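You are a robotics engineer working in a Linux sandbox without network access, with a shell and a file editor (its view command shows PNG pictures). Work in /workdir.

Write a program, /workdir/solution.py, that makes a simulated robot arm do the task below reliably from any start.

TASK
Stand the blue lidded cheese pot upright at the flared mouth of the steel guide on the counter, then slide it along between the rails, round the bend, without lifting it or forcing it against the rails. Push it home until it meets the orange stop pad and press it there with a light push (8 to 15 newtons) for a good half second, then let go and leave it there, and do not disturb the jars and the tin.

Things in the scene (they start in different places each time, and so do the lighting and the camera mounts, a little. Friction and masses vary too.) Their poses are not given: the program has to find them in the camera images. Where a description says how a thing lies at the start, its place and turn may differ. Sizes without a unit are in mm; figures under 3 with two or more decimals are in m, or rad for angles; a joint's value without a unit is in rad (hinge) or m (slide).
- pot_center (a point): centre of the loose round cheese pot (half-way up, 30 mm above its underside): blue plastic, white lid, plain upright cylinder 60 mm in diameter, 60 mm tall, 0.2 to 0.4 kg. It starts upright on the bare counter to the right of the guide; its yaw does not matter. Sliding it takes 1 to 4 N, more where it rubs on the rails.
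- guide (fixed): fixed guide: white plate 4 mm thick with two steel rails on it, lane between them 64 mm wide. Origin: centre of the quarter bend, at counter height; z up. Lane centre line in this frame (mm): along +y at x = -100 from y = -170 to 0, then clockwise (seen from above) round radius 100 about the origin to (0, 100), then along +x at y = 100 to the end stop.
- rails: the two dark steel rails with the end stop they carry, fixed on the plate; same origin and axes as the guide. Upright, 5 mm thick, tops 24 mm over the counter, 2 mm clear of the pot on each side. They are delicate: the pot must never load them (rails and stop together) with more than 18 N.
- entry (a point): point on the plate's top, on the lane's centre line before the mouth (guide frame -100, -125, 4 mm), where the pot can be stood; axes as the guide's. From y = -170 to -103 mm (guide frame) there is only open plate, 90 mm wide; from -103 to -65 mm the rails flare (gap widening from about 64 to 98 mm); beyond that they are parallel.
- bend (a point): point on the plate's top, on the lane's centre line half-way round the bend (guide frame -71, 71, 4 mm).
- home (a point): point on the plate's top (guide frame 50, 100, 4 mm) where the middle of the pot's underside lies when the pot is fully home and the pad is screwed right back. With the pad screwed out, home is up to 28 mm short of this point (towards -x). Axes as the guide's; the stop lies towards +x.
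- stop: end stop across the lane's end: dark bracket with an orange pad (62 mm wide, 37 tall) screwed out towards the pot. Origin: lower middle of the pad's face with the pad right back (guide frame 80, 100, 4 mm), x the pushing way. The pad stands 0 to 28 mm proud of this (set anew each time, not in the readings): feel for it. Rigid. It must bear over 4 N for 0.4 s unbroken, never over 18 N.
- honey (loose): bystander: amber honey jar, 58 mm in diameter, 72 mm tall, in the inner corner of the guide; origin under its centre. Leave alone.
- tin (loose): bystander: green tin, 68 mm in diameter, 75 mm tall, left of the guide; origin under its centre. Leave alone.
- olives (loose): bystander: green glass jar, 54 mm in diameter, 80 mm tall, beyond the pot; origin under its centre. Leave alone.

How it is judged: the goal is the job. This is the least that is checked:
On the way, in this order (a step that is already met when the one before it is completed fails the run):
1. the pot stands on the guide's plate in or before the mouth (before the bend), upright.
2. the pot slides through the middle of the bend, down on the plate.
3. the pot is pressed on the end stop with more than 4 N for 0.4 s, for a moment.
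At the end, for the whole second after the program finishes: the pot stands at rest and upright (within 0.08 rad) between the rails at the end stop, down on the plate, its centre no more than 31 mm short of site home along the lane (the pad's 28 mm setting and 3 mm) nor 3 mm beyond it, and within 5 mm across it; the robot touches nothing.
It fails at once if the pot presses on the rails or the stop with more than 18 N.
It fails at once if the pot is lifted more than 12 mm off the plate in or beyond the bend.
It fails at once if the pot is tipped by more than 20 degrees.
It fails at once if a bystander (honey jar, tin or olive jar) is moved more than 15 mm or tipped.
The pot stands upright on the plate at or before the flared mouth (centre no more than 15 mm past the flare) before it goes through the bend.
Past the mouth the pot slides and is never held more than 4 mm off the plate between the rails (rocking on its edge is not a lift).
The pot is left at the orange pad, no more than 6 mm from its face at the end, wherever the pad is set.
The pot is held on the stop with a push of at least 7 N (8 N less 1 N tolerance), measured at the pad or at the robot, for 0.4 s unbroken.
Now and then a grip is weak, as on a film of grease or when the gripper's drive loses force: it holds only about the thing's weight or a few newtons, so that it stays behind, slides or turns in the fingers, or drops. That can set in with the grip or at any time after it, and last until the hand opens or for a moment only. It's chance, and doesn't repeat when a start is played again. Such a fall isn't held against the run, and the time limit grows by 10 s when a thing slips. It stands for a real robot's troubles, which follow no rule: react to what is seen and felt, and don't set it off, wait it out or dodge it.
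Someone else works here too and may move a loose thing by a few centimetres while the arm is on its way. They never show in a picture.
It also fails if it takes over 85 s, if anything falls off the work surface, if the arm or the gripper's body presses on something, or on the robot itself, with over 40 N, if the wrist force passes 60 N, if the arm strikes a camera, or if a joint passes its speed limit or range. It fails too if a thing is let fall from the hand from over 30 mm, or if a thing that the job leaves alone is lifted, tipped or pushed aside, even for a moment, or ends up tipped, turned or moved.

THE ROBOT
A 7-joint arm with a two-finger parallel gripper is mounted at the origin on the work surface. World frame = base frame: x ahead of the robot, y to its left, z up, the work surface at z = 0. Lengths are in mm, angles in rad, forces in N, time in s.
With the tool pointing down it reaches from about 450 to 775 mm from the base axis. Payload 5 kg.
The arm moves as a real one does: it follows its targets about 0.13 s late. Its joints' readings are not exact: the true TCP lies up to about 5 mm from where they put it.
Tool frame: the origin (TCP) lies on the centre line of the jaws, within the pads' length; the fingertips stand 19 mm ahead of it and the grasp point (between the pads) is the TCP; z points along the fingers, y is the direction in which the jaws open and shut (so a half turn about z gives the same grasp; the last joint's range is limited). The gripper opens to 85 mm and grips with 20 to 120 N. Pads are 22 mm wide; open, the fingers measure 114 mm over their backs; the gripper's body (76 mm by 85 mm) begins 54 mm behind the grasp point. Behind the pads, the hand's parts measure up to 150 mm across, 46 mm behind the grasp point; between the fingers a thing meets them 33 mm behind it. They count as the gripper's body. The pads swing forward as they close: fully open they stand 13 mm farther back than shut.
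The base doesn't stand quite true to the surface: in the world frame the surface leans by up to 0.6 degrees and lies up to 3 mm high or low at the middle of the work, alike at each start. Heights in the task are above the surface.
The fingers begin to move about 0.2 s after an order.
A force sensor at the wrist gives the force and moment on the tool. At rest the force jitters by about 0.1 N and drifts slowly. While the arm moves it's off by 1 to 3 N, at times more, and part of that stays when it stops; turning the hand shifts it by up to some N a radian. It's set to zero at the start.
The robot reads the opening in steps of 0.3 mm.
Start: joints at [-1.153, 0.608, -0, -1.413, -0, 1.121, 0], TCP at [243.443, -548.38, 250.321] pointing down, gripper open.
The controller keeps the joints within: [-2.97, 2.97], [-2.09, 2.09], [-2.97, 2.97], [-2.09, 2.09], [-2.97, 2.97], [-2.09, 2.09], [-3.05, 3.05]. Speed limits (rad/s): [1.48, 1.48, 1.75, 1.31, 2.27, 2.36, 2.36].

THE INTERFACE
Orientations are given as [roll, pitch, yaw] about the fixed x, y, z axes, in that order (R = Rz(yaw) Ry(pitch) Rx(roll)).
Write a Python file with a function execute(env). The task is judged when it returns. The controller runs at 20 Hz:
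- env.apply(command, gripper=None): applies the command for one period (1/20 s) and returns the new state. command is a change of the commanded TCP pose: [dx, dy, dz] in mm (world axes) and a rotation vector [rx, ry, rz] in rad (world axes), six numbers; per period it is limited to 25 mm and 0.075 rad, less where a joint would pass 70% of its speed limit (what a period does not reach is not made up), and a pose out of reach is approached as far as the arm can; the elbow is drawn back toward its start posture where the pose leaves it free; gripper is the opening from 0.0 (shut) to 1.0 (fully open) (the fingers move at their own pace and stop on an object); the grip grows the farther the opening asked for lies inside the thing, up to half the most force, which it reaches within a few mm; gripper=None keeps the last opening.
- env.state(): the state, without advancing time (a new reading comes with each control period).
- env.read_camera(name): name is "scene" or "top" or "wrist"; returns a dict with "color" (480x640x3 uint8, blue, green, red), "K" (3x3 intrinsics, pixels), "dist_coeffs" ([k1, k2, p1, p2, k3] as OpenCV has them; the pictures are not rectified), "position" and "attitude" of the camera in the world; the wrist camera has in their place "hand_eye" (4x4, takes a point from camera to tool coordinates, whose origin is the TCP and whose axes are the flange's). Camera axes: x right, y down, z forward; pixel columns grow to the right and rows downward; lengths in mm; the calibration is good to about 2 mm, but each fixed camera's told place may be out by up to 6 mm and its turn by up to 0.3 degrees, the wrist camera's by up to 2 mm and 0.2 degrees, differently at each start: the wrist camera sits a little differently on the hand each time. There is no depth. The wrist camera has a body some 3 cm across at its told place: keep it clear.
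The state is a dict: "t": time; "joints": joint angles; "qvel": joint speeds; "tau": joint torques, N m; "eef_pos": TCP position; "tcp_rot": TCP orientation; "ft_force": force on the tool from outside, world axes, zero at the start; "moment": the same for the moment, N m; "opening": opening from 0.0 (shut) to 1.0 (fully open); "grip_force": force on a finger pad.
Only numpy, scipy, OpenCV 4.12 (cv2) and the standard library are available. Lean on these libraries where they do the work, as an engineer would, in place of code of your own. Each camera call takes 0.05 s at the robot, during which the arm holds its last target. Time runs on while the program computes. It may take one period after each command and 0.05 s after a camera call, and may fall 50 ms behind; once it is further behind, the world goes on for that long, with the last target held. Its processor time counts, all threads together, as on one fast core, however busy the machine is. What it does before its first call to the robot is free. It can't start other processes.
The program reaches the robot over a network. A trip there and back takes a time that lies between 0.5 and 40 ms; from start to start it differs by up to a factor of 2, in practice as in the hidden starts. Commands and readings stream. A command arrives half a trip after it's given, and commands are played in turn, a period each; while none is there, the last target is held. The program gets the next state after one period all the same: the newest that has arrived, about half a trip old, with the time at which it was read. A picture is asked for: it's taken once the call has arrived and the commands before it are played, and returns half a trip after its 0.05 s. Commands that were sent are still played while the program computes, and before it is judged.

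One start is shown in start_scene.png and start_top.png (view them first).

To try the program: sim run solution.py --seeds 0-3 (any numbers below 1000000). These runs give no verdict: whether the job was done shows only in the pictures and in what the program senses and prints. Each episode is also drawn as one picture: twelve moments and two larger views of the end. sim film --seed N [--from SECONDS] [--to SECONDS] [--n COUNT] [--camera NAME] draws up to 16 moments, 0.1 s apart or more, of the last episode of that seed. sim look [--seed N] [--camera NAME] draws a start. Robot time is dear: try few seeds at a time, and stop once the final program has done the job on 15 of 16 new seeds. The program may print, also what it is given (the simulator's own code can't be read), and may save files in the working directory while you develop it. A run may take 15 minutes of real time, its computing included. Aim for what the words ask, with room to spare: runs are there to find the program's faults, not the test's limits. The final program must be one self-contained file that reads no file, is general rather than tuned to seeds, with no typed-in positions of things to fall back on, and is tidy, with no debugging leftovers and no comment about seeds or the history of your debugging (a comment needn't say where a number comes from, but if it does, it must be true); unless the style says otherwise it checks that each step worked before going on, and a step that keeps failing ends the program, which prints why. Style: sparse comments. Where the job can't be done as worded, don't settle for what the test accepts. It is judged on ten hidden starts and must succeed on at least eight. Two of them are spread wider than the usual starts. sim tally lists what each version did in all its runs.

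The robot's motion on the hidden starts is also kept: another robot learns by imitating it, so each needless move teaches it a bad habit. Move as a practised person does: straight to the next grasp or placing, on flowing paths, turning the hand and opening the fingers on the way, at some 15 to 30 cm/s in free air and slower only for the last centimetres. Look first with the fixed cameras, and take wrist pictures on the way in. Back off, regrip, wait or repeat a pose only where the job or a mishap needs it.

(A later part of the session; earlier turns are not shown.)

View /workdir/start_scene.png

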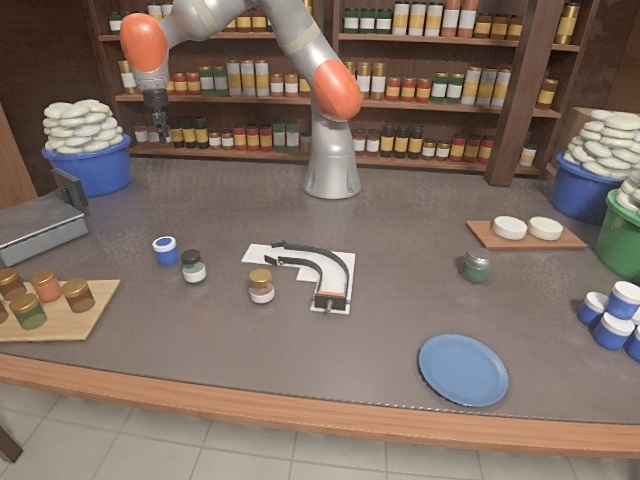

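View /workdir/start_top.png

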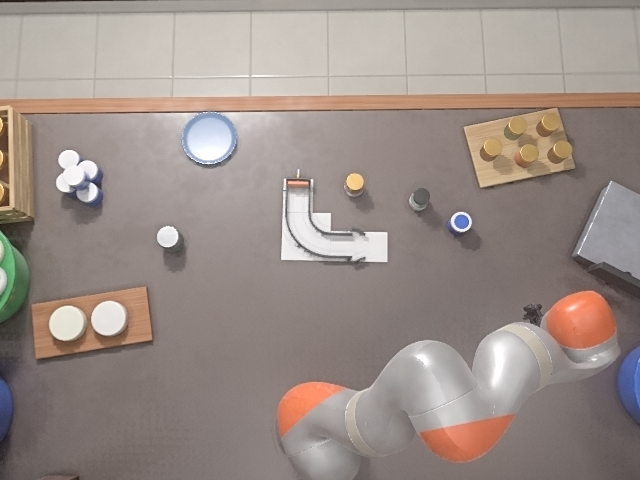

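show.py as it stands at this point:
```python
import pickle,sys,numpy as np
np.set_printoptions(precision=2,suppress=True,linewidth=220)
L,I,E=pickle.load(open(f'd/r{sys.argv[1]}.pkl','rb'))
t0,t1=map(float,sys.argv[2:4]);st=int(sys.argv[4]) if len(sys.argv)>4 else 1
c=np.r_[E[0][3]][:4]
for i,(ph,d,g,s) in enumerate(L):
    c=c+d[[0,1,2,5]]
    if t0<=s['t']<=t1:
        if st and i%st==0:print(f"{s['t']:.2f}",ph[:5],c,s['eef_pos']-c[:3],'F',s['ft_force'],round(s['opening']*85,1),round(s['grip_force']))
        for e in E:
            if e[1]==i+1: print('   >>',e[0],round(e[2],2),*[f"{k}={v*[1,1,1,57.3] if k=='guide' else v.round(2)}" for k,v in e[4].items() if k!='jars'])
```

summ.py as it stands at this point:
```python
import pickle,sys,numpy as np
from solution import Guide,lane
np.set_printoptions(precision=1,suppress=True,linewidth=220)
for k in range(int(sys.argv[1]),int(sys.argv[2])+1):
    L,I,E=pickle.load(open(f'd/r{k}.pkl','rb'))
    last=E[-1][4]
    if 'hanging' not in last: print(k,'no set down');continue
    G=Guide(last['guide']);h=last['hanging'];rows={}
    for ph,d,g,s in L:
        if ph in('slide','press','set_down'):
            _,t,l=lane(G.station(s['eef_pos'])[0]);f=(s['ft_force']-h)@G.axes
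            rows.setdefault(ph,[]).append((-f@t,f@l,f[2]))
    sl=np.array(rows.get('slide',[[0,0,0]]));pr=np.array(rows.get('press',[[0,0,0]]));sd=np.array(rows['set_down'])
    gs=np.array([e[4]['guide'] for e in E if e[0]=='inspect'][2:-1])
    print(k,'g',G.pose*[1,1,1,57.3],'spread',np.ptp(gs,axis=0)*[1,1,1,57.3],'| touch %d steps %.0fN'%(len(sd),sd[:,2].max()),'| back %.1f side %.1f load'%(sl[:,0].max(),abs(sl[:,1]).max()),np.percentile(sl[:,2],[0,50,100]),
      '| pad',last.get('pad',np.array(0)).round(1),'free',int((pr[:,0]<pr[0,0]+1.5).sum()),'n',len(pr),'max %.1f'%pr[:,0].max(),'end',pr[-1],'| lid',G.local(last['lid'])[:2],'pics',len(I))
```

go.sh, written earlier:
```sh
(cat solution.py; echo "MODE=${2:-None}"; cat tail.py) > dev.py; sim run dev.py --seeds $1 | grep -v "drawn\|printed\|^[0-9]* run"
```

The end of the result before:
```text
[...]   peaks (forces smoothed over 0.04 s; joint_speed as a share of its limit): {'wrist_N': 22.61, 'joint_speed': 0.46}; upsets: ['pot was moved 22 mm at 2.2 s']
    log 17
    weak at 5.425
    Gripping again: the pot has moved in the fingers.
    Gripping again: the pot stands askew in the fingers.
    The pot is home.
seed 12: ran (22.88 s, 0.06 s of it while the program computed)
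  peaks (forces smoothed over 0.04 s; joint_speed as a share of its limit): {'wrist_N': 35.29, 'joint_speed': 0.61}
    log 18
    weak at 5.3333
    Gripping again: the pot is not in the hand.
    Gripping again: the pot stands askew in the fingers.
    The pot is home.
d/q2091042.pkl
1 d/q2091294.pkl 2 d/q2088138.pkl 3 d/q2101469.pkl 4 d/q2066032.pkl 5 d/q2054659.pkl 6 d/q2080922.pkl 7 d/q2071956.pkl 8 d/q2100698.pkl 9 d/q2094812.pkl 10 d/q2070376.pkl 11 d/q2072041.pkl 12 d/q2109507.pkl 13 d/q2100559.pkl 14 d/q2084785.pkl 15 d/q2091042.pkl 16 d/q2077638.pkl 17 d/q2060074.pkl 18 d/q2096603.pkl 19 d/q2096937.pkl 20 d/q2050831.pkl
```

```bash
cd /workdir; python3 show.py 18 5.3 13 | awk '/>>/ || NR%2==0 || /F \[.* [1-9][0-9]\.[0-9 ]*\]/' | cut -c1-190; sh go.sh 112-115; python3 summ.py 17 22
```

```text
5.38 carry [ 454.06 -178.76   88.15   -0.16] [ 23.68 -24.67  -0.11] F [-0.62  0.67 -3.89] 58.2 65
5.48 carry [ 439.45 -159.79   88.15   -0.16] [ 21.08 -25.33  -0.1 ] F [-1.65 -0.69 -3.84] 58.2 65
   >> inspect 5.61 seat=[ -0.52  -0.14 -16.74] stem=[ -0.06  -0.01 -61.  ] guide=[539.7   19.91   4.12  -9.25] lid=[ 448.98 -171.    104.81]
5.71 carry [ 423.94 -132.06   86.02   -0.16] [ 10.54 -19.21   2.05] F [ 0.2  -2.12 -0.38] 60.0 65
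   >> inspect 5.78 seat=[ -0.52  -0.14 -16.74] stem=[ -0.06  -0.01 -61.  ] guide=[539.7   19.91   4.12  -9.25] lid=[ 448.98 -171.    104.81]
   >> carry 5.78 seat=[ -0.52  -0.14 -16.74] stem=[ -0.06  -0.01 -61.  ] guide=[539.7   19.91   4.12  -9.25] lid=[ 448.98 -171.    104.81]
5.88 let_g [ 423.94 -132.06   88.36   -0.16] [ 1.3  -2.39 -1.6 ] F [-0.92  0.96 -0.46] 60.0 65
5.97 let_g [ 423.94 -132.06   88.36   -0.16] [ 0.37 -0.52 -0.42] F [0.06 0.52 0.33] 60.0 65
   >> look_for_pot 6.05 seat=[ -0.52  -0.14 -16.74] stem=[ -0.06  -0.01 -61.  ] guide=[539.7   19.91   4.12  -9.25] lid=[ 412.05 -157.15   65.81]
6.10 let_g [ 423.94 -132.06   88.36   -0.16] [ 0.07 -0.08 -0.05] F [0.17 0.44 0.5 ] 59.7 0
6.20 let_g [ 423.94 -132.06   88.36   -0.16] [ 0.02 -0.02 -0.01] F [0.04 0.16 0.26] 59.7 0
6.30 let_g [ 423.94 -132.06   88.36   -0.16] [-0. -0.  0.] F [-0.08  0.15  0.39] 63.3 0
6.40 let_g [ 423.94 -132.06   88.36   -0.16] [-0.    0.01  0.  ] F [ 0.15 -0.04  0.07] 76.9 0
   >> let_go 6.45 seat=[ -0.52  -0.14 -16.74] stem=[ -0.06  -0.01 -61.  ] guide=[539.7   19.91   4.12  -9.25] lid=[ 412.05 -157.15   65.81]
   >> look_for_pot 6.52 seat=[ -0.52  -0.14 -16.74] stem=[ -0.06  -0.01 -61.  ] guide=[539.7   19.91   4.12  -9.25] lid=[ 411.17 -157.14   63.86]
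6.57 appro [ 423.64 -132.64   88.77   -0.16] [ 0.29  0.58 -0.4 ] F [0.2  0.04 0.08] 85.1 0
6.67 appro [ 421.6  -136.66   91.56   -0.16] [ 2.01  4.   -2.78] F [ 0.49  0.13 -0.18] 85.1 0
6.77 appro [ 418.41 -142.95   95.92   -0.16] [ 3.71  7.4  -5.08] F [0.22 0.53 0.48] 85.1 0
6.87 appro [ 414.99 -149.7   100.6    -0.16] [ 4.42  8.72 -6.05] F [-0.62 -0.04  0.12] 85.1 0
6.97 appro [ 412.26 -155.08  104.34   -0.16] [ 3.96  7.73 -5.38] F [0.78 0.86 0.51] 85.1 0
7.07 appro [ 411.15 -157.28  105.86   -0.16] [ 2.27  4.29 -3.  ] F [ 0.03 -0.24  0.14] 85.1 0
   >> look_for_pot 7.14 seat=[ -0.52  -0.14 -16.74] stem=[ -0.06  -0.01 -61.  ] guide=[539.7   19.91   4.12  -9.25] lid=[ 411.7  -157.32   65.18]
7.19 appro [ 410.9  -157.79  105.38   -0.16] [ 0.68  1.25 -0.06] F [-0.86 -0.39  0.67] 85.1 0
7.29 appro [ 410.66 -158.39   99.81   -0.16] [0.47 0.91 5.31] F [-0.91  0.02  0.86] 85.1 0
7.39 appro [ 410.69 -158.54   89.89   -0.16] [ 0.21  0.36 11.26] F [-0.21 -0.53  1.73] 85.1 0
7.49 appro [ 410.89 -158.39   77.74   -0.16] [-0.05 -0.09 15.14] F [-0.37 -0.09  0.97] 85.1 0
7.59 appro [ 411.18 -158.08   65.47   -0.16] [-0.22 -0.38 16.34] F [-0.08  0.02  1.55] 85.1 0
7.69 appro [ 411.47 -157.73   55.2    -0.16] [-0.3  -0.48 14.69] F [-0.12 -0.29  0.07] 85.1 0
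7.79 appro [ 411.65 -157.49   49.05   -0.16] [-0.28 -0.37 10.16] F [ 0.13  0.48 -0.21] 85.1 0
   >> approach 7.84 seat=[ -0.52  -0.14 -16.74] stem=[ -0.06  -0.01 -61.  ] guide=[539.7   19.91   4.12  -9.25] lid=[ 411.7  -157.32   65.18]
   >> reseat 7.84 seat=[ -0.52  -0.14 -16.74] stem=[ -0.06  -0.01 -61.  ] guide=[539.7   19.91   4.12  -9.25] lid=[ 411.7  -157.32   65.18]
7.89 grip [ 411.68 -157.46   48.18   -0.16] [-0.15 -0.12  3.76] F [ 0.04 -0.39 -0.97] 81.6 0
   >> look_for_pot 8.08 seat=[ -0.52  -0.14 -16.74] stem=[ -0.06  -0.01 -61.  ] guide=[539.7   19.91   4.12  -9.25] lid=[ 411.82 -156.89   64.71]
8.18 grip [ 411.68 -157.46   47.71   -0.16] [0.02 0.08 0.46] F [-0.01  3.68  5.23] 64.1 2
8.28 grip [ 411.68 -157.46   47.71   -0.16] [0.02 0.06 0.14] F [-0.23  1.21  2.05] 63.0 1
8.38 grip [ 411.68 -157.46   47.71   -0.16] [ 0.13 -0.03  0.22] F [-3.03  1.25 28.69] 60.3 31
8.43 grip [ 411.68 -157.46   47.71   -0.16] [ 0.21 -0.05  0.44] F [-5.3   1.89 38.41] 59.4 56
   >> grip 8.43 seat=[ -0.46  -0.14 -16.56] stem=[ -0.06  -0.01 -61.  ] guide=[539.7   19.91   4.12  -9.25] lid=[ 411.82 -156.89   64.71]
8.48 carry [ 411.68 -157.46   48.77   -0.16] [ 0.21 -0.04 -0.57] F [-5.24  1.67 35.35] 59.4 57
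8.53 carry [ 411.68 -157.46   51.66   -0.16] [ 0.16 -0.02 -3.3 ] F [-3.84  1.76 24.36] 59.4 59
8.63 carry [ 411.68 -156.6    61.09   -0.16] [ -0.11  -0.8  -10.24] F [-0.37 -0.07 -4.74] 59.1 64
8.73 carry [ 411.93 -150.43   72.33   -0.16] [ -0.37  -6.09 -14.07] F [-0.56 -0.43 -4.27] 59.1 64
8.83 carry [ 412.87 -139.96   81.76   -0.16] [ -1.05 -12.06 -13.32] F [-0.33 -1.03 -3.61] 59.1 64
8.93 carry [ 414.53 -127.11   85.71   -0.16] [ -1.85 -16.1   -7.69] F [-0.63 -1.6  -2.43] 59.1 64
   >> inspect 9.0 seat=[ -0.13   0.74 -16.31] stem=[  0.34   3.41 -61.  ] guide=[538.5   19.96   3.22  -8.89] lid=[ 412.92 -142.2    95.58]
9.05 carry [ 415.5  -120.45   85.22   -0.16] [ -1.36 -10.88  -1.15] F [ 0.24  1.85 -2.42] 59.1 64
9.15 carry [ 417.36 -108.     81.79   -0.16] [ -2.2  -15.43   3.03] F [-0.32 -1.46 -3.8 ] 59.1 64
9.25 carry [418.8  -98.11  76.26  -0.16] [ -1.98 -14.15   6.27] F [-0.03 -0.29 -3.22] 59.1 64
9.35 carry [419.51 -92.48  70.04  -0.16] [-1.22 -9.48  7.86] F [-0.5   0.8  -3.58] 59.1 64
9.45 carry [419.37 -92.11  64.52  -0.16] [-0.22 -2.97  7.61] F [-0.11  0.75 -3.84] 59.1 64
9.55 carry [419.18 -92.55  61.09  -0.16] [ 0.1  -0.14  5.47] F [ 0.07  0.03 -4.02] 59.1 64
   >> inspect 9.68 seat=[ -0.14   0.76 -16.28] stem=[  0.18   3.76 -61.  ] guide=[538.41  20.18   2.61  -8.82] lid=[419.17 -93.24  79.64]
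   >> carry 9.68 seat=[ -0.14   0.76 -16.28] stem=[  0.18   3.76 -61.  ] guide=[538.41  20.18   2.61  -8.82] lid=[419.17 -93.24  79.64]
9.72 set_d [419.14 -92.67  59.9   -0.16] [-0.1   0.13  1.31] F [-0.38 -0.32 -3.9 ] 59.1 64
9.82 set_d [419.19 -92.79  57.74  -0.16] [-0.12  0.15  2.39] F [-0.3  -0.08 -3.43] 59.1 64
9.93 set_d [419.28 -92.87  55.57  -0.16] [-0.16  0.13  2.78] F [-0.39 -0.26 -3.47] 59.1 64
10.03 set_d [419.33 -92.9   54.58  -0.16] [-0.16  0.08  1.74] F [-0.2  -0.02 -3.63] 59.1 64
10.12 set_d [419.33 -92.9   54.3   -0.16] [-0.13  0.04  0.69] F [-0.05 -0.02 -4.38] 59.1 64
10.22 set_d [419.33 -92.9   54.02  -0.16] [-0.1   0.02  0.4 ] F [ 0.04  0.2  -4.  ] 59.1 64
10.32 set_d [419.33 -92.9   53.74  -0.16] [-0.1   0.02  0.33] F [ 0.29  0.1  -4.19] 59.1 64
10.43 set_d [419.33 -92.9   53.46  -0.16] [-0.09  0.01  0.32] F [-0.21 -0.02 -3.84] 59.1 64
10.53 set_d [419.33 -92.9   53.18  -0.16] [-0.08  0.02  0.32] F [-0.29 -0.12 -3.77] 59.1 64
10.62 set_d [419.33 -92.9   52.9   -0.16] [-0.08  0.01  0.32] F [-0.2   0.1  -3.91] 59.1 64
10.72 set_d [419.33 -92.9   52.62  -0.16] [-0.09  0.01  0.32] F [-0.38 -0.37 -3.77] 59.1 64
10.82 set_d [419.33 -92.9   52.34  -0.16] [-0.08  0.02  0.32] F [-0.31 -0.28 -3.42] 59.1 64
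10.93 set_d [419.33 -92.9   52.06  -0.16] [-0.08  0.01  0.33] F [-0.58 -0.36 -2.61] 59.1 64
11.03 set_d [419.27 -92.88  52.27  -0.16] [ 0.06  0.   -0.09] F [-0.91  0.55  5.22] 59.1 64
   >> inspect 11.09 seat=[ -0.03   0.71 -16.42] stem=[  0.02   3.65 -61.  ] guide=[538.37  20.16   2.84  -8.84] lid=[419.47 -93.63  68.59] hanging=[-0.27 -0.14 -3.67]
   >> set_down 11.09 seat=[ -0.03   0.71 -16.42] stem=[ -0.  -0. -61.] guide=[538.37  20.16   2.84  -8.84] lid=[419.47 -93.63  68.59] hanging=[-0.27 -0.14 -3.67]
11.19 let_g [419.34 -92.87  52.19  -0.16] [-0.05  0.    0.06] F [-1.05 -0.    1.53] 59.1 64
11.29 let_g [419.34 -92.87  52.19  -0.16] [-0.02 -0.    0.04] F [-1.05 -0.09  2.13] 59.1 64
11.39 let_g [419.34 -92.87  52.19  -0.16] [-0.04  0.   -0.  ] F [-0.82 -0.42  0.29] 62.7 0
11.49 let_g [419.34 -92.87  52.19  -0.16] [-0.   -0.    0.01] F [-0.6  -0.66  0.32] 75.7 0
   >> let_go 11.49 seat=[ -0.03   0.71 -16.42] stem=[ -0.  -0. -61.] guide=[538.37  20.16   2.84  -8.84] lid=[419.47 -93.63  68.59] hanging=[-0.27 -0.14 -3.67]
   >> look_for_pot 11.56 seat=[ -0.03   0.71 -16.42] stem=[ -0.  -0. -61.] guide=[538.37  20.16   2.84  -8.84] lid=[420.51 -91.03  67.75] hanging=[-0.27 -0.14 -3.67]
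11.66 resea [419.68 -91.54  51.47  -0.16] [-0.3  -1.27  0.68] F [-0.52 -0.5   0.37] 76.6 0
11.76 resea [420.02 -90.21  50.75  -0.16] [-0.42 -1.71  0.92] F [-0.85 -0.1   0.19] 76.6 0
   >> reseat 11.76 seat=[ -0.03   0.71 -16.42] stem=[ -0.  -0. -61.] guide=[538.37  20.16   2.84  -8.84] lid=[420.51 -91.03  67.75] hanging=[-0.27 -0.14 -3.67]
11.81 grip [420.02 -90.21  50.75  -0.16] [-0.25 -1.03  0.56] F [-0.26  0.17  0.46] 76.6 0
   >> look_for_pot 11.88 seat=[ -0.03   0.71 -16.42] stem=[ -0.  -0. -61.] guide=[538.37  20.16   2.84  -8.84] lid=[420.62 -91.04  67.85] hanging=[-0.27 -0.14 -3.67]
11.93 grip [420.02 -90.21  50.85  -0.16] [-0.05 -0.16 -0.01] F [-0.36  0.09  0.18] 76.6 0
12.03 grip [420.02 -90.21  50.85  -0.16] [-0.02 -0.03 -0.03] F [-0.34 -0.    0.31] 69.8 0
12.13 grip [420.02 -90.21  50.85  -0.16] [-0.01 -0.01 -0.01] F [-0.3  -0.16  0.31] 63.0 0
12.23 grip [420.02 -90.21  50.85  -0.16] [ 0.01 -0.07  0.02] F [-0.85 -1.4   1.48] 59.7 1
12.28 grip [420.02 -90.21  50.85  -0.16] [ 0.03 -0.09  0.19] F [-5.34 -0.34 28.38] 58.8 46
12.33 grip [420.02 -90.21  50.85  -0.16] [ 0.04 -0.1   0.3 ] F [-5.2  -0.47 24.7 ] 58.5 59
   >> inspect 12.4 seat=[  0.26  -0.12 -16.56] stem=[ -0.  -0. -61.] guide=[538.32  20.19   2.74  -8.82] lid=[420.62 -90.28  67.72] hanging=[-0.27 -0.14 -3.67]
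   >> grip 12.4 seat=[  0.26  -0.12 -16.56] stem=[ -0.  -0. -61.] guide=[538.32  20.19   2.74  -8.82] lid=[420.62 -90.28  67.72] hanging=[-0.27 -0.14 -3.67]
12.45 slide [420.04 -89.7   51.29  -0.16] [ 0.   -0.6  -0.13] F [-5.05 -0.78 23.89] 58.5 59
12.50 slide [419.25 -90.41  51.16  -0.16] [0.79 0.15 0.06] F [-4.08 -3.54 16.39] 58.5 60
   >> inspect 12.57 seat=[  0.31  -0.09 -16.49] stem=[ -0.  -0. -61.] guide=[538.31  20.22   2.75  -8.83] lid=[420.63 -90.27  67.72] hanging=[-0.27 -0.14 -3.67] aside=0.28
12.62 slide [419.27 -89.91  51.29  -0.16] [ 0.61 -0.48 -0.  ] F [2.33 0.21 4.37] 58.5 63
12.72 slide [419.58 -87.43  51.3   -0.16] [-0.03 -2.58  0.01] F [-0.11 -1.48  1.15] 58.5 64
12.82 slide [420.23 -82.98  51.3   -0.16] [-0.68 -5.19  0.01] F [-1.   -1.85  0.95] 58.5 64
12.93 slide [421.21 -76.55  51.31  -0.16] [-1.16 -7.84  0.  ] F [-0.83 -1.84  0.64] 58.5 64
seed 112: ran (20.27 s)
  peaks (forces smoothed over 0.04 s; joint_speed as a share of its limit): {'wrist_N': 14.88, 'joint_speed': 0.4}
    log 22
    Gripping again: the pot has moved in the fingers.
    The pot is home.
seed 113: ran (18.93 s)
  peaks (forces smoothed over 0.04 s; joint_speed as a share of its limit): {'wrist_N': 13.19, 'joint_speed': 0.29}
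    log 20
    Gripping again: the fingers have lost their hold.
    The pot is home.
seed 114: ran (16.62 s)
  peaks (forces smoothed over 0.04 s; joint_speed as a share of its limit): {'wrist_N': 12.14, 'joint_speed': 0.45}
    log 21
    The pot is home.
seed 115: ran (19.87 s)
  peaks (forces smoothed over 0.04 s; joint_speed as a share of its limit): {'wrist_N': 21.76, 'joint_speed': 0.39}
    log 19
    Gripping again: the pot has moved in the fingers.
    The pot is home.
17 g [629.1   8.9   5.    8.3] spread [0.6 1.2 2.3 0.4] | touch 22 steps 7N | back 4.0 side 4.4 load [ 1.6  5.9 19.2] | pad 59.7 free 16 n 41 max 11.8 end [11.8  0.   4.4] | lid [28.4 99.8] pics 26
18 g [537.7  19.9   5.   -8.9] spread [2.1 1.  2.  0.7] | touch 27 steps 9N | back 4.3 side 4.6 load [ 3.7  6.2 27.6] | pad 71.0 free 15 n 44 max 11.8 end [11.8  0.8  3.5] | lid [ 39.6 100.1] pics 28
19 g [596.8 -32.2   2.4   9.5] spread [2.  1.4 1.4 0.5] | touch 25 steps 9N | back 3.9 side 1.3 load [0.9 5.  8.4] | pad 80.9 free 14 n 38 max 11.6 end [11.6  0.6  3.6] | lid [ 49.2 100.1] pics 22
20 g [622.7  31.    4.6   3.6] spread [0.5 0.6 1.7 0.5] | touch 14 steps 11N | back 3.2 side 1.2 load [1.5 4.6 7.4] | pad 67.8 free 16 n 41 max 11.6 end [11.6  0.   3.5] | lid [36.9 99.8] pics 20
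21 g [496.8  -6.4   1.3   6.3] spread [0.6 0.7 1.4 0.3] | touch 20 steps 12N | back 3.6 side 1.0 load [1.5 5.7 8.6] | pad 63.0 free 16 n 44 max 11.9 end [11.8  0.8  2.2] | lid [31.7 99.8] pics 16
22 g [566.5  48.5   4.9 -13.4] spread [1.8 2.1 2.9 0.5] | touch 19 steps 8N | back 2.6 side 0.9 load [0.4 4.2 7.2] | pad 77.7 free 15 n 81 max 12.6 end [12.6 -2.4 10.3] | lid [46.1 99.9] pics 21
```

```bash
cd /workdir; cat > a13.py <<'E'
import pickle,sys,subprocess
for k in sys.argv[1:]:
    L,I,E=pickle.load(open(f'd/r{k}.pkl','rb'))
    for e in E:
        if e[0]=='let_go':
            t=[l[3]['t'] for l in L[:e[1]] if l[0]!='let_go'][-1];print('=====',k)
            print(subprocess.run(f'python3 show.py {k} {t-1.0} {t+1.2} | cut -c1-180',shell=True,capture_output=True,text=True).stdout)
E
python3 a13.py 19 20 22; python3 show.py 22 14 20 2 | cut -c1-170
```

```text
===== 19
3.24 grip [ 360.7  -246.76   42.56    0.16] [-0.05  0.07  0.42] F [ 0.43 -0.03  0.29] 65.3 0
   >> look_for_pot 3.33 stem=[ -0.  -0. -61.] guide=[592.58 -41.11   0.     9.37] lid=[ 360.77 -246.9    60.38]
3.38 grip [ 360.7  -246.76   43.38    0.16] [-0.01  0.02 -0.76] F [0.19 0.17 0.14] 64.7 0
3.42 grip [ 360.7  -246.76   43.38    0.16] [-0.04  0.03 -0.69] F [0.3  0.07 0.03] 64.1 0
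3.48 grip [ 360.7  -246.76   43.38    0.16] [-0.02  0.01 -0.42] F [ 0.37 -0.1   0.32] 63.0 0
3.52 grip [ 360.7  -246.76   43.38    0.16] [-0.01  0.01 -0.21] F [ 0.41 -0.01  0.25] 63.0 0
3.58 grip [ 360.7  -246.76   43.38    0.16] [ 0.   -0.01 -0.1 ] F [ 0.1  -0.12  0.04] 61.5 0
3.62 grip [ 360.7  -246.76   43.38    0.16] [ 0.03 -0.03 -0.04] F [ 1.07 -2.1   1.46] 60.0 0
3.67 grip [ 360.7  -246.76   43.38    0.16] [ 0.05 -0.04  0.11] F [-4.52  3.53 31.49] 58.8 46
3.73 grip [ 360.7  -246.76   43.38    0.16] [ 0.05 -0.04  0.25] F [-3.36  2.67 22.46] 58.5 59
   >> grip 3.73 seat=[ -0.01   0.   -16.75] stem=[ -0.  -0. -61.] guide=[592.58 -41.11  -0.62   9.37] lid=[ 360.77 -246.9    60.38]
3.77 carry [ 360.7  -246.76   44.44    0.16] [ 0.06 -0.04 -0.8 ] F [-3.09  2.48 20.91] 58.5 59
3.83 carry [ 360.7  -246.76   47.33    0.16] [ 0.06  0.01 -3.58] F [-1.18  0.85  7.63] 58.5 62
3.88 carry [ 360.7  -246.76   51.58    0.16] [-0.02  0.02 -7.28] F [ 0.48 -0.38 -3.97] 58.5 64
3.92 carry [ 361.55 -246.54   56.75    0.16] [ -0.98  -0.17 -10.71] F [ 0.56 -0.59 -3.61] 59.1 32
3.98 carry [ 364.   -245.9    62.38    0.16] [ -3.35  -0.76 -13.32] F [ 0.28 -0.52 -2.98] 59.1 25
4.03 carry [ 367.91 -244.91   68.      0.16] [ -6.66  -1.61 -14.84] F [-0.59 -0.77 -2.54] 59.1 20
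4.08 carry [ 373.16 -243.64   73.17    0.16] [-10.32  -2.48 -15.17] F [-0.42 -0.21 -3.7 ] 57.9 68
4.12 carry [ 379.6  -242.18   77.42    0.16] [-13.96  -3.32 -14.24] F [-1.51 -1.16 -3.6 ] 57.9 68
4.17 carry [ 387.11 -240.58   80.31    0.16] [-17.36  -4.01 -12.02] F [-1.2  -0.4  -2.76] 57.9 68
4.22 carry [ 395.55 -238.91   81.38    0.16] [-20.44  -4.51  -8.48] F [-1.31 -1.05 -2.25] 57.9 68
   >> inspect 4.3 seat=[-0.43 -0.13 -5.03] stem=[ -0.  -0. -61.] guide=[592.58 -41.11  -0.62   9.37] lid=[ 377.72 -242.71   79.84]
   >> carry 4.3 seat=[-0.43 -0.13 -5.03] stem=[ -0.  -0. -61.] guide=[592.58 -41.11  -0.62   9.37] lid=[ 377.72 -242.71   79.84]
4.35 let_g [ 395.55 -238.91   81.38    0.16] [-5.1  -1.25 -1.66] F [ 3.37  0.39 -2.08] 57.9 68
4.40 let_g [ 395.55 -238.91   81.38    0.16] [-2.32 -0.55 -0.8 ] F [ 1.53  0.14 -2.27] 57.9 68
4.45 let_g [ 395.55 -238.91   81.38    0.16] [-1.06 -0.19 -0.4 ] F [ 0.66 -0.08 -2.26] 57.9 68
4.50 let_g [ 395.55 -238.91   81.38    0.16] [-0.51 -0.03 -0.23] F [ 0.48 -0.35 -2.22] 57.9 68
   >> look_for_pot 4.58 seat=[-0.43 -0.13 -5.03] stem=[ -0.  -0. -61.] guide=[592.58 -41.11  -0.62   9.37] lid=[ 394.75 -238.84   86.21]
4.62 let_g [ 395.55 -238.91   80.57    0.16] [-0.14  0.03  0.71] F [ 0.43 -0.5  -2.71] 57.9 68
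4.67 let_g [ 395.55 -238.91   78.46    0.16] [-0.07  0.    2.74] F [ 0.49 -0.4  -2.74] 57.9 68
4.72 let_g [ 395.55 -238.91   75.47    0.16] [-0.06 -0.03  5.2 ] F [ 0.35 -0.47 -2.08] 57.9 68
4.78 let_g [ 395.55 -238.91   72.04    0.16] [-0.02 -0.03  7.31] F [ 0.61 -0.09 -2.8 ] 57.9 68
4.83 let_g [ 395.55 -238.91   68.61    0.16] [ 0.02 -0.02  8.6 ] F [ 0.58 -0.27 -2.08] 57.9 68
4.88 let_g [ 395.55 -238.91   65.62    0.16] [ 0.01 -0.01  8.82] F [ 0.95 -0.14 -2.33] 57.9 68
4.92 let_g [ 395.55 -238.91   63.51    0.16] [-0.02 -0.    7.86] F [ 0.92 -0.02 -3.06] 57.9 68
4.97 let_g [ 395.55 -238.91   62.71    0.16] [-0.04  0.03  5.69] F [ 0.88 -0.23 -3.11] 57.9 68
5.03 let_g [ 395.55 -238.91   62.71    0.16] [-0.09  0.06  3.23] F [ 0.42 -0.58 -2.97] 57.9 68
   >> look_for_pot 5.11 seat=[-0.43 -0.13 -5.03] stem=[ -0.  -0. -61.] guide=[592.58 -41.11  -0.62   9.37] lid=[ 394.98 -238.77   69.74]
5.16 let_g [ 395.55 -238.91   62.14    0.16] [-0.11  0.07  0.96] F [ 0.78 -0.99 -3.2 ] 57.9 68
5.21 let_g [ 395.55 -238.91   60.77    0.16] [-0.09  0.06  2.  ] F [ 0.5  -0.67 -3.  ] 57.9 68
5.26 let_g [ 395.55 -238.91   59.15    0.16] [-0.06  0.04  3.16] F [ 0.78 -0.45 -2.31] 57.9 68
5.31 let_g [ 395.55 -238.91   57.79    0.16] [-0.04  0.02  3.64] F [ 0.64 -0.74 -2.11] 57.9 68
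5.36 let_g [ 395.55 -238.91   57.22    0.16] [-0.04  0.02  3.01] F [ 0.54 -0.34 -2.8 ] 57.9 68
5.41 let_g [ 395.55 -238.91   57.22    0.16] [-0.07  0.04  1.78] F [ 0.51  0.11 -3.08] 57.9 68

===== 20
3.35 appro [ 552.28 -319.19   49.59    0.05] [0.03 0.22 5.37] F [-0.53  0.32 -0.33] 85.1 0
   >> approach 3.35 stem=[ -0.  -0. -61.] guide=[627.71  30.08   0.     3.11] lid=[ 552.28 -319.19   66.59]
3.40 grip [ 552.28 -319.19   49.59    0.05] [-0.01  0.17  3.  ] F [-0.82  0.51 -0.33] 83.7 0
3.53 grip [ 552.28 -319.19   49.59    0.05] [-0.04  0.07  0.38] F [-0.96 -0.25 -0.68] 65.9 0
   >> look_for_pot 3.62 stem=[ -0.  -0. -61.] guide=[627.71  30.08   0.     3.11] lid=[ 552.65 -318.56   66.15]
3.67 grip [ 552.28 -319.19   49.15    0.05] [0.   0.02 0.48] F [-0.86  0.15  0.04] 64.7 0
3.72 grip [ 552.28 -319.19   49.15    0.05] [0.01 0.01 0.43] F [-0.69  0.53  0.32] 64.7 0
3.77 grip [ 552.28 -319.19   49.15    0.05] [0.01 0.   0.27] F [-0.8   0.44  0.24] 63.0 0
3.82 grip [ 552.28 -319.19   49.15    0.05] [-0.01  0.    0.12] F [-1.02  0.09  0.03] 63.0 0
3.87 grip [ 552.28 -319.19   49.15    0.05] [-0.01  0.01  0.06] F [-0.99  0.25  0.03] 61.8 0
3.92 grip [ 552.28 -319.19   49.15    0.05] [-0.    0.02  0.02] F [-2.35  4.08  3.02] 60.3 1
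3.97 grip [ 552.28 -319.19   49.15    0.05] [0.03 0.02 0.11] F [-6.51  4.13 21.52] 58.8 38
4.02 grip [ 552.28 -319.19   49.15    0.05] [0.07 0.   0.34] F [-4.74  3.03 13.18] 58.5 62
   >> grip 4.02 seat=[  0.34   0.   -16.66] stem=[ -0.  -0. -61.] guide=[627.71  30.08   5.15   3.11] lid=[ 552.65 -318.56   66.15]
4.07 carry [ 552.28 -319.19   50.21    0.05] [ 0.06  0.   -0.71] F [-4.4   2.71 12.71] 58.5 61
4.12 carry [ 552.28 -319.19   53.1     0.05] [ 0.04  0.01 -3.54] F [-2.99  1.75  7.11] 58.5 63
4.17 carry [ 552.28 -319.19   57.36    0.05] [-0.03  0.04 -7.46] F [-1.14  0.11 -3.65] 58.5 65
4.22 carry [ 552.28 -318.31   62.52    0.05] [ -0.15  -0.78 -11.21] F [-0.94  0.27 -2.77] 58.5 65
4.27 carry [ 552.27 -315.77   68.15    0.05] [ -0.17  -3.25 -14.03] F [-0.79 -0.6  -2.18] 59.4 12
4.32 carry [ 552.2  -311.69   73.77    0.05] [ -0.07  -6.87 -15.66] F [-0.34 -1.44 -1.55] 59.4 7
   >> carry 4.32 seat=[  0.34   0.   -16.66] stem=[ -0.  -0. -61.] guide=[627.71  30.08   5.15   3.11] lid=[ 552.65 -318.56   66.15]
4.37 let_g [ 552.2  -311.69   73.77    0.05] [ -0.09  -5.54 -10.88] F [-0.45 -1.98 -0.78] 59.4 6
4.42 let_g [ 552.2  -311.69   73.77    0.05] [ 0.03 -3.35 -6.02] F [-1.39  0.08  1.33] 59.4 4
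4.47 let_g [ 552.2  -311.69   73.77    0.05] [ 0.25 -1.71 -2.79] F [-0.89 -0.    1.  ] 59.4 4
4.52 let_g [ 552.2  -311.69   73.77    0.05] [ 0.21 -0.82 -1.23] F [-1.38 -0.09  0.55] 59.4 5
   >> look_for_pot 4.6 seat=[  0.34   0.   -16.66] stem=[ -0.  -0. -61.] guide=[627.71  30.08   5.15   3.11] lid=[ 552.56 -312.15   66.3 ]
4.65 let_g [ 552.2  -311.69   73.77    0.05] [ 0.05 -0.13 -0.15] F [-0.7  -0.38 -0.37] 59.1 7
4.70 let_g [ 552.2  -311.69   73.77    0.05] [ 0.01 -0.08 -0.09] F [-0.69 -0.41 -0.33] 59.1 7
4.75 let_g [ 552.2  -311.69   73.77    0.05] [ 0.01 -0.05 -0.05] F [-0.51 -0.4  -0.41] 59.1 7
4.80 let_g [ 552.2  -311.69   73.77    0.05] [ 0.02 -0.04 -0.04] F [-0.48 -0.65 -0.37] 59.1 7
4.85 let_g [ 552.2  -311.69   73.77    0.05] [ 0.   -0.04 -0.03] F [-0.69  0.15  0.32] 60.6 0
4.90 let_g [ 552.2  -311.69   73.77    0.05] [ 0.01 -0.01 -0.01] F [-0.55  0.12  0.32] 67.4 0
4.95 let_g [ 552.2  -311.69   73.77    0.05] [ 0.    0.   -0.01] F [-0.39 -0.1   0.23] 74.2 0
5.00 let_g [ 552.2  -311.69   73.77    0.05] [ 0.    0.01 -0.01] F [-0.58 -0.17  0.15] 80.7 0
   >> let_go 5.0 seat=[  0.34   0.   -16.66] stem=[ -0.  -0. -61.] guide=[627.71  30.08   5.15   3.11] lid=[ 552.56 -312.15   66.3 ]
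   >> look_for_pot 5.08 seat=[  0.34   0.   -16.66] stem=[ -0.  -0. -61.] guide=[627.71  30.08   5.15   3.11] lid=[ 552.53 -311.74   66.21]
5.13 resea [ 552.21 -311.69   73.08    0.05] [-0.01  0.01  0.68] F [-0.64 -0.15  0.23] 85.1 0
5.18 resea [ 552.24 -311.7    71.22    0.05] [-0.02  0.01  2.5 ] F [-0.69  0.07  0.56] 85.1 0
5.23 resea [ 552.27 -311.7    68.47    0.05] [-0.02  0.    4.88] F [-0.5   0.24  0.79] 85.1 0
5.28 resea [ 552.32 -311.71   65.13    0.05] [-0.02 -0.02  7.2 ] F [-0.85  0.52  1.08] 85.1 0
5.33 resea [ 552.37 -311.72   61.49    0.05] [-0.04 -0.02  9.01] F [-0.84  0.51  1.11] 85.1 0
5.38 resea [ 552.41 -311.72   57.85    0.05] [-0.05 -0.03 10.08] F [-1.27 -0.02  0.69] 85.1 0
5.43 resea [ 552.46 -311.73   54.51    0.05] [-0.06 -0.02 10.33] F [-1.17 -0.    1.06] 85.1 0
5.48 resea [ 552.5  -311.73   51.76    0.05] [-0.08  0.    9.72] F [-0.9  -0.1   0.41] 85.1 0

===== 22
13.82 press [637.01 135.6   53.34  -0.24] [-0.56  0.16 -0.13] F [-4.67  0.85  0.74] 58.5 65
13.87 press [637.12 135.57  53.35  -0.24] [-0.61  0.18 -0.13] F [-4.44  0.81  0.72] 58.5 65
13.92 press [637.22 135.54  53.36  -0.24] [-0.65  0.19 -0.13] F [-4.64  1.    0.8 ] 58.5 65
13.97 press [637.33 135.51  53.37  -0.24] [-0.67  0.19 -0.14] F [-4.48  0.77  0.6 ] 58.5 65
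14.02 press [637.44 135.49  53.37  -0.24] [-0.68  0.2  -0.13] F [-4.65  0.88  0.89] 58.5 65
14.07 press [637.55 135.46  53.38  -0.24] [-0.7   0.21 -0.14] F [-4.36  0.91  0.87] 58.5 65
14.12 press [637.66 135.43  53.39  -0.24] [-0.7   0.2  -0.14] F [-4.36  0.66  0.89] 58.5 65
14.17 press [637.77 135.41  53.4   -0.24] [-0.7   0.2  -0.14] F [-4.31  0.75  0.9 ] 58.5 65
14.22 press [637.88 135.38  53.41  -0.24] [-0.71  0.2  -0.15] F [-4.24  0.76  0.71] 58.5 65
14.27 press [637.99 135.35  53.41  -0.24] [-0.71  0.2  -0.15] F [-4.01  0.85  0.77] 58.5 65
14.32 press [638.11 135.32  53.42  -0.24] [-0.71  0.2  -0.15] F [-3.77  1.    0.9 ] 58.5 65
14.37 press [638.23 135.3   53.43  -0.24] [-0.72  0.2  -0.15] F [-3.98  1.24  1.01] 58.5 65
14.42 press [638.34 135.27  53.44  -0.24] [-0.72  0.2  -0.14] F [-4.37  1.15  0.87] 58.5 65
14.47 press [638.45 135.24  53.45  -0.24] [-0.72  0.2  -0.15] F [-4.16  1.13  0.85] 58.5 65
14.52 press [638.57 135.21  53.46  -0.24] [-0.71  0.2  -0.15] F [-4.38  1.07  0.63] 58.5 65
14.57 press [638.68 135.19  53.46  -0.24] [-0.71  0.19 -0.15] F [-4.5   1.05  0.72] 58.5 65
14.62 press [638.78 135.16  53.47  -0.24] [-0.7   0.2  -0.15] F [-4.37  1.18  0.59] 58.5 65
14.67 press [638.89 135.14  53.48  -0.24] [-0.71  0.2  -0.15] F [-4.63  1.11  1.01] 58.5 65
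14.72 press [639.   135.11  53.49  -0.24] [-0.7   0.2  -0.15] F [-4.46  1.16  0.75] 58.5 65
   >> inspect 14.79 pad=77.68 seat=[ -2.38   1.1  -16.97] stem=[  0.17   0.01 -61.  ] guide=[566.54  48.46   4.85 -13.41] lid=[635.8  134.79  70.32] hanging=[-0.07  0.09 -2.31] asi
   >> press 14.79 pad=77.68 seat=[ -2.38   1.1  -16.97] stem=[  0.17   0.01 -61.  ] guide=[566.54  48.46   4.85 -13.41] lid=[635.8  134.79  70.32] hanging=[-0.07  0.09 -2.31] aside
14.84 let_g [638.47 135.26  53.35  -0.24] [ 0.07 -0.02  0.  ] F [-4.03  0.75  0.63] 58.5 65
14.89 let_g [638.47 135.26  53.35  -0.24] [ 0.09  0.01 -0.01] F [-3.05  0.87  0.51] 58.5 65
14.94 let_g [638.47 135.26  53.35  -0.24] [-0.    0.08 -0.04] F [-1.62  0.87 -0.07] 58.5 65
14.99 let_g [638.47 135.26  53.35  -0.24] [-0.04  0.08 -0.04] F [-1.09  0.8  -0.25] 58.5 65
15.04 let_g [638.47 135.26  53.35  -0.24] [-0.05  0.08 -0.04] F [-0.55  0.65 -0.56] 58.5 65
15.09 let_g [638.47 135.26  53.35  -0.24] [-0.07  0.07 -0.06] F [ 0.53 -0.47  0.06] 60.9 0
15.14 let_g [638.47 135.26  53.35  -0.24] [-0.01  0.01 -0.01] F [ 0.58 -0.39  0.41] 67.7 0
15.19 let_g [638.47 135.26  53.35  -0.24] [ 0.01 -0.    0.  ] F [ 0.35 -0.19  0.16] 74.5 0
   >> let_go 15.19 pad=77.68 seat=[ -2.38   1.1  -16.97] stem=[  0.17   0.01 -61.  ] guide=[566.54  48.46   4.85 -13.41] lid=[635.8  134.79  70.32] hanging=[-0.07  0.09 -2.31] asid
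   >> look_for_pot 15.28 pad=77.68 seat=[ -2.38   1.1  -16.97] stem=[  0.17   0.01 -61.  ] guide=[566.54  48.46   4.85 -13.41] lid=[635.33 134.72  70.09] hanging=[-0.07  0.09 -2.31
15.32 resea [638.02 135.36  53.31  -0.24] [ 0.45 -0.1   0.04] F [ 0.45 -0.23  0.57] 76.6 0
15.38 resea [637.04 135.58  53.22  -0.24] [ 1.39 -0.31  0.13] F [ 0.65 -0.43  0.33] 76.6 0
15.43 resea [636.06 135.8   53.13  -0.24] [ 2.09 -0.48  0.19] F [ 0.7  -0.32  0.13] 76.6 0
15.47 resea [635.61 135.9   53.09  -0.24] [ 1.94 -0.45  0.18] F [ 0.47 -0.17  0.11] 76.6 0
   >> reseat 15.47 pad=77.68 seat=[ -2.38   1.1  -16.97] stem=[  0.17   0.01 -61.  ] guide=[566.54  48.46   4.85 -13.41] lid=[635.33 134.72  70.09] hanging=[-0.07  0.09 -2.31] asid
15.53 grip [635.61 135.9   53.09  -0.24] [ 1.21 -0.27  0.1 ] F [-0.12  0.16  0.32] 76.6 0
   >> look_for_pot 15.6 pad=77.68 seat=[ -2.38   1.1  -16.97] stem=[  0.17   0.01 -61.  ] guide=[566.54  48.46   4.85 -13.41] lid=[635.15 134.79  69.97] hanging=[-0.07  0.09 -2.31]
15.65 grip [635.61 135.9   52.97  -0.24] [ 0.2  -0.03  0.15] F [-0.   -0.09  0.22] 76.6 0
15.70 grip [635.61 135.9   52.97  -0.24] [ 0.11 -0.01  0.13] F [-0.04  0.22  0.22] 76.6 0
15.75 grip [635.61 135.9   52.97  -0.24] [ 0.05 -0.    0.08] F [0.17 0.3  0.08] 70.9 0
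15.80 grip [635.61 135.9   52.97  -0.24] [ 0.03 -0.    0.04] F [ 0.05  0.29 -0.09] 65.0 0
15.85 grip [635.61 135.9   52.97  -0.24] [0.01 0.   0.02] F [0.27 0.06 0.24] 63.3 0
15.90 grip [635.61 135.9   52.97  -0.24] [ 0.01 -0.01  0.01] F [0.12 0.22 0.3 ] 61.5 0

14.07 press [637.55 135.46  53.38  -0.24] [-0.7   0.21 -0.14] F [-4.36  0.91  0.87] 58.5 65
14.17 press [637.77 135.41  53.4   -0.24] [-0.7   0.2  -0.14] F [-4.31  0.75  0.9 ] 58.5 65
14.27 press [637.99 135.35  53.41  -0.24] [-0.71  0.2  -0.15] F [-4.01  0.85  0.77] 58.5 65
14.37 press [638.23 135.3   53.43  -0.24] [-0.72  0.2  -0.15] F [-3.98  1.24  1.01] 58.5 65
14.47 press [638.45 135.24  53.45  -0.24] [-0.72  0.2  -0.15] F [-4.16  1.13  0.85] 58.5 65
14.57 press [638.68 135.19  53.46  -0.24] [-0.71  0.19 -0.15] F [-4.5   1.05  0.72] 58.5 65
14.67 press [638.89 135.14  53.48  -0.24] [-0.71  0.2  -0.15] F [-4.63  1.11  1.01] 58.5 65
   >> inspect 14.79 pad=77.68 seat=[ -2.38   1.1  -16.97] stem=[  0.17   0.01 -61.  ] guide=[566.54  48.46   4.85 -13.41] lid=[635.8  134.79  70.32] hanging=[-0.07  0.09 
   >> press 14.79 pad=77.68 seat=[ -2.38   1.1  -16.97] stem=[  0.17   0.01 -61.  ] guide=[566.54  48.46   4.85 -13.41] lid=[635.8  134.79  70.32] hanging=[-0.07  0.09 -2
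14.84 let_g [638.47 135.26  53.35  -0.24] [ 0.07 -0.02  0.  ] F [-4.03  0.75  0.63] 58.5 65
14.94 let_g [638.47 135.26  53.35  -0.24] [-0.    0.08 -0.04] F [-1.62  0.87 -0.07] 58.5 65
15.04 let_g [638.47 135.26  53.35  -0.24] [-0.05  0.08 -0.04] F [-0.55  0.65 -0.56] 58.5 65
15.14 let_g [638.47 135.26  53.35  -0.24] [-0.01  0.01 -0.01] F [ 0.58 -0.39  0.41] 67.7 0
   >> let_go 15.19 pad=77.68 seat=[ -2.38   1.1  -16.97] stem=[  0.17   0.01 -61.  ] guide=[566.54  48.46   4.85 -13.41] lid=[635.8  134.79  70.32] hanging=[-0.07  0.09 -
   >> look_for_pot 15.28 pad=77.68 seat=[ -2.38   1.1  -16.97] stem=[  0.17   0.01 -61.  ] guide=[566.54  48.46   4.85 -13.41] lid=[635.33 134.72  70.09] hanging=[-0.07  
15.32 resea [638.02 135.36  53.31  -0.24] [ 0.45 -0.1   0.04] F [ 0.45 -0.23  0.57] 76.6 0
15.43 resea [636.06 135.8   53.13  -0.24] [ 2.09 -0.48  0.19] F [ 0.7  -0.32  0.13] 76.6 0
   >> reseat 15.47 pad=77.68 seat=[ -2.38   1.1  -16.97] stem=[  0.17   0.01 -61.  ] guide=[566.54  48.46   4.85 -13.41] lid=[635.33 134.72  70.09] hanging=[-0.07  0.09 -
15.53 grip [635.61 135.9   53.09  -0.24] [ 1.21 -0.27  0.1 ] F [-0.12  0.16  0.32] 76.6 0
   >> look_for_pot 15.6 pad=77.68 seat=[ -2.38   1.1  -16.97] stem=[  0.17   0.01 -61.  ] guide=[566.54  48.46   4.85 -13.41] lid=[635.15 134.79  69.97] hanging=[-0.07  0
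15.70 grip [635.61 135.9   52.97  -0.24] [ 0.11 -0.01  0.13] F [-0.04  0.22  0.22] 76.6 0
15.80 grip [635.61 135.9   52.97  -0.24] [ 0.03 -0.    0.04] F [ 0.05  0.29 -0.09] 65.0 0
15.90 grip [635.61 135.9   52.97  -0.24] [ 0.01 -0.01  0.01] F [0.12 0.22 0.3 ] 61.5 0
16.00 grip [635.61 135.9   52.97  -0.24] [ 0.05 -0.02  0.19] F [-2.54 -0.46 13.72] 58.8 45
   >> inspect 16.13 pad=77.68 seat=[ -0.09   1.16 -16.58] stem=[  0.17   0.01 -61.  ] guide=[566.54  48.46   4.85 -13.41] lid=[635.33 134.79  69.93] hanging=[-0.07  0.09 
   >> grip 16.13 pad=77.68 seat=[ -0.09   1.16 -16.58] stem=[  0.17   0.01 -61.  ] guide=[566.54  48.46   4.85 -13.41] lid=[635.33 134.79  69.93] hanging=[-0.07  0.09 -2.
   >> slide 16.13 pad=77.68 seat=[ -0.09   1.16 -16.58] stem=[  0.17   0.01 -61.  ] guide=[566.54  48.46   4.85 -13.41] lid=[635.33 134.79  69.93] hanging=[-0.07  0.09 -2
16.18 press [635.74 135.89  53.03  -0.24] [-0.06 -0.    0.29] F [-3.62 -1.29 11.6 ] 58.5 62
16.28 press [636.   135.86  53.15  -0.24] [-0.32  0.02  0.17] F [-4.94 -1.36 11.46] 58.5 62
16.38 press [636.22 135.82  53.27  -0.24] [-0.47 -0.    0.08] F [-6.31 -1.28 10.49] 58.5 62
16.48 press [636.39 135.78  53.38  -0.24] [-0.58  0.01  0.  ] F [-7.57 -1.18  9.39] 58.5 62
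16.58 press [636.54 135.75  53.48  -0.24] [-0.67  0.05 -0.07] F [-8.38 -0.94  8.38] 58.5 62
16.68 press [636.66 135.72  53.57  -0.24] [-0.74  0.07 -0.13] F [-9.22 -0.43  7.26] 58.5 63
16.78 press [636.76 135.7   53.65  -0.24] [-0.79  0.06 -0.18] F [-9.59 -0.18  6.38] 58.5 63
16.88 press [636.85 135.68  53.67  -0.24] [-0.85  0.1  -0.16] F [-10.11  -0.07   5.59] 58.5 63
16.98 press [636.92 135.66  53.67  -0.24] [-0.89  0.11 -0.15] F [-10.61   0.27   5.81] 58.5 63
17.08 press [636.97 135.65  53.67  -0.24] [-0.92  0.11 -0.15] F [-11.45   0.31   6.48] 58.5 63
17.18 press [637.   135.64  53.67  -0.24] [-0.94  0.12 -0.15] F [-12.14   0.46   6.95] 58.5 63
17.28 press [637.02 135.64  53.67  -0.24] [-0.94  0.12 -0.14] F [-12.37   0.46   7.5 ] 58.5 63
17.38 press [637.03 135.64  53.67  -0.24] [-0.94  0.11 -0.14] F [-12.8    0.49   7.69] 58.5 63
17.48 press [637.03 135.64  53.67  -0.24] [-0.93  0.12 -0.14] F [-12.6    0.65   7.72] 58.5 63
17.58 press [637.03 135.64  53.67  -0.24] [-0.94  0.12 -0.14] F [-12.8    0.57   7.72] 58.5 63
17.68 press [637.03 135.64  53.67  -0.24] [-0.93  0.13 -0.14] F [-12.95   0.52   7.7 ] 58.5 63
17.78 press [637.03 135.64  53.67  -0.24] [-0.94  0.13 -0.14] F [-12.88   0.66   7.97] 58.5 63
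   >> press 17.78 pad=77.68 seat=[ -0.09   1.16 -16.58] stem=[  0.17   0.01 -61.  ] guide=[566.54  48.46   4.85 -13.41] lid=[635.33 134.79  69.93] hanging=[-0.07  0.09 -2
17.88 leave [636.73 135.71  53.67  -0.24] [-0.65  0.09 -0.14] F [-11.85   0.83   6.97] 58.5 63
17.98 leave [636.73 135.71  53.67  -0.24] [-0.7   0.14 -0.14] F [-9.95  0.79  4.62] 58.5 63
18.08 leave [636.73 135.71  53.67  -0.24] [-0.1   0.04 -0.05] F [ 0.59 -0.17  0.43] 67.7 0
18.18 leave [636.73 135.71  54.42  -0.24] [ 0.01  0.   -0.75] F [ 0.15 -0.35  0.08] 76.6 0
18.28 leave [636.73 135.71  59.8   -0.24] [-0.06 -0.01 -5.55] F [-0.25  0.16 -0.96] 76.6 0
18.38 leave [636.73 135.71  68.96  -0.24] [ -0.1   -0.02 -11.06] F [ 0.2  -0.11 -0.84] 76.6 0
18.48 leave [636.73 135.71  80.22  -0.24] [ -0.08  -0.01 -14.87] F [-0.53 -1.   -1.18] 76.6 0
18.58 leave [636.73 135.71  91.9   -0.24] [ -0.01  -0.01 -16.38] F [ 0.32 -0.86 -1.58] 76.6 0
18.68 leave [636.73 135.71 102.32  -0.24] [  0.05   0.   -15.5 ] F [-0.44 -0.41  0.44] 76.6 0
18.78 leave [636.73 135.71 109.8   -0.24] [  0.1    0.02 -12.2 ] F [0.79 0.24 0.47] 76.6 0
18.88 leave [636.73 135.71 112.67  -0.24] [ 0.12  0.01 -6.52] F [-0.3  -0.09  0.29] 76.6 0
   >> look_for_pot 18.96 pad=77.68 seat=[ -0.09   1.16 -16.58] stem=[  0.17   0.01 -61.  ] guide=[566.54  48.46   4.85 -13.41] lid=[634.53 134.94  69.95] hanging=[-0.07  
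   >> leave 18.96 pad=77.68 seat=[ -0.09   1.16 -16.58] stem=[  0.17   0.01 -61.  ] guide=[566.54  48.46   4.85 -13.41] lid=[634.53 134.94  69.95] hanging=[-0.07  0.09 -2
```

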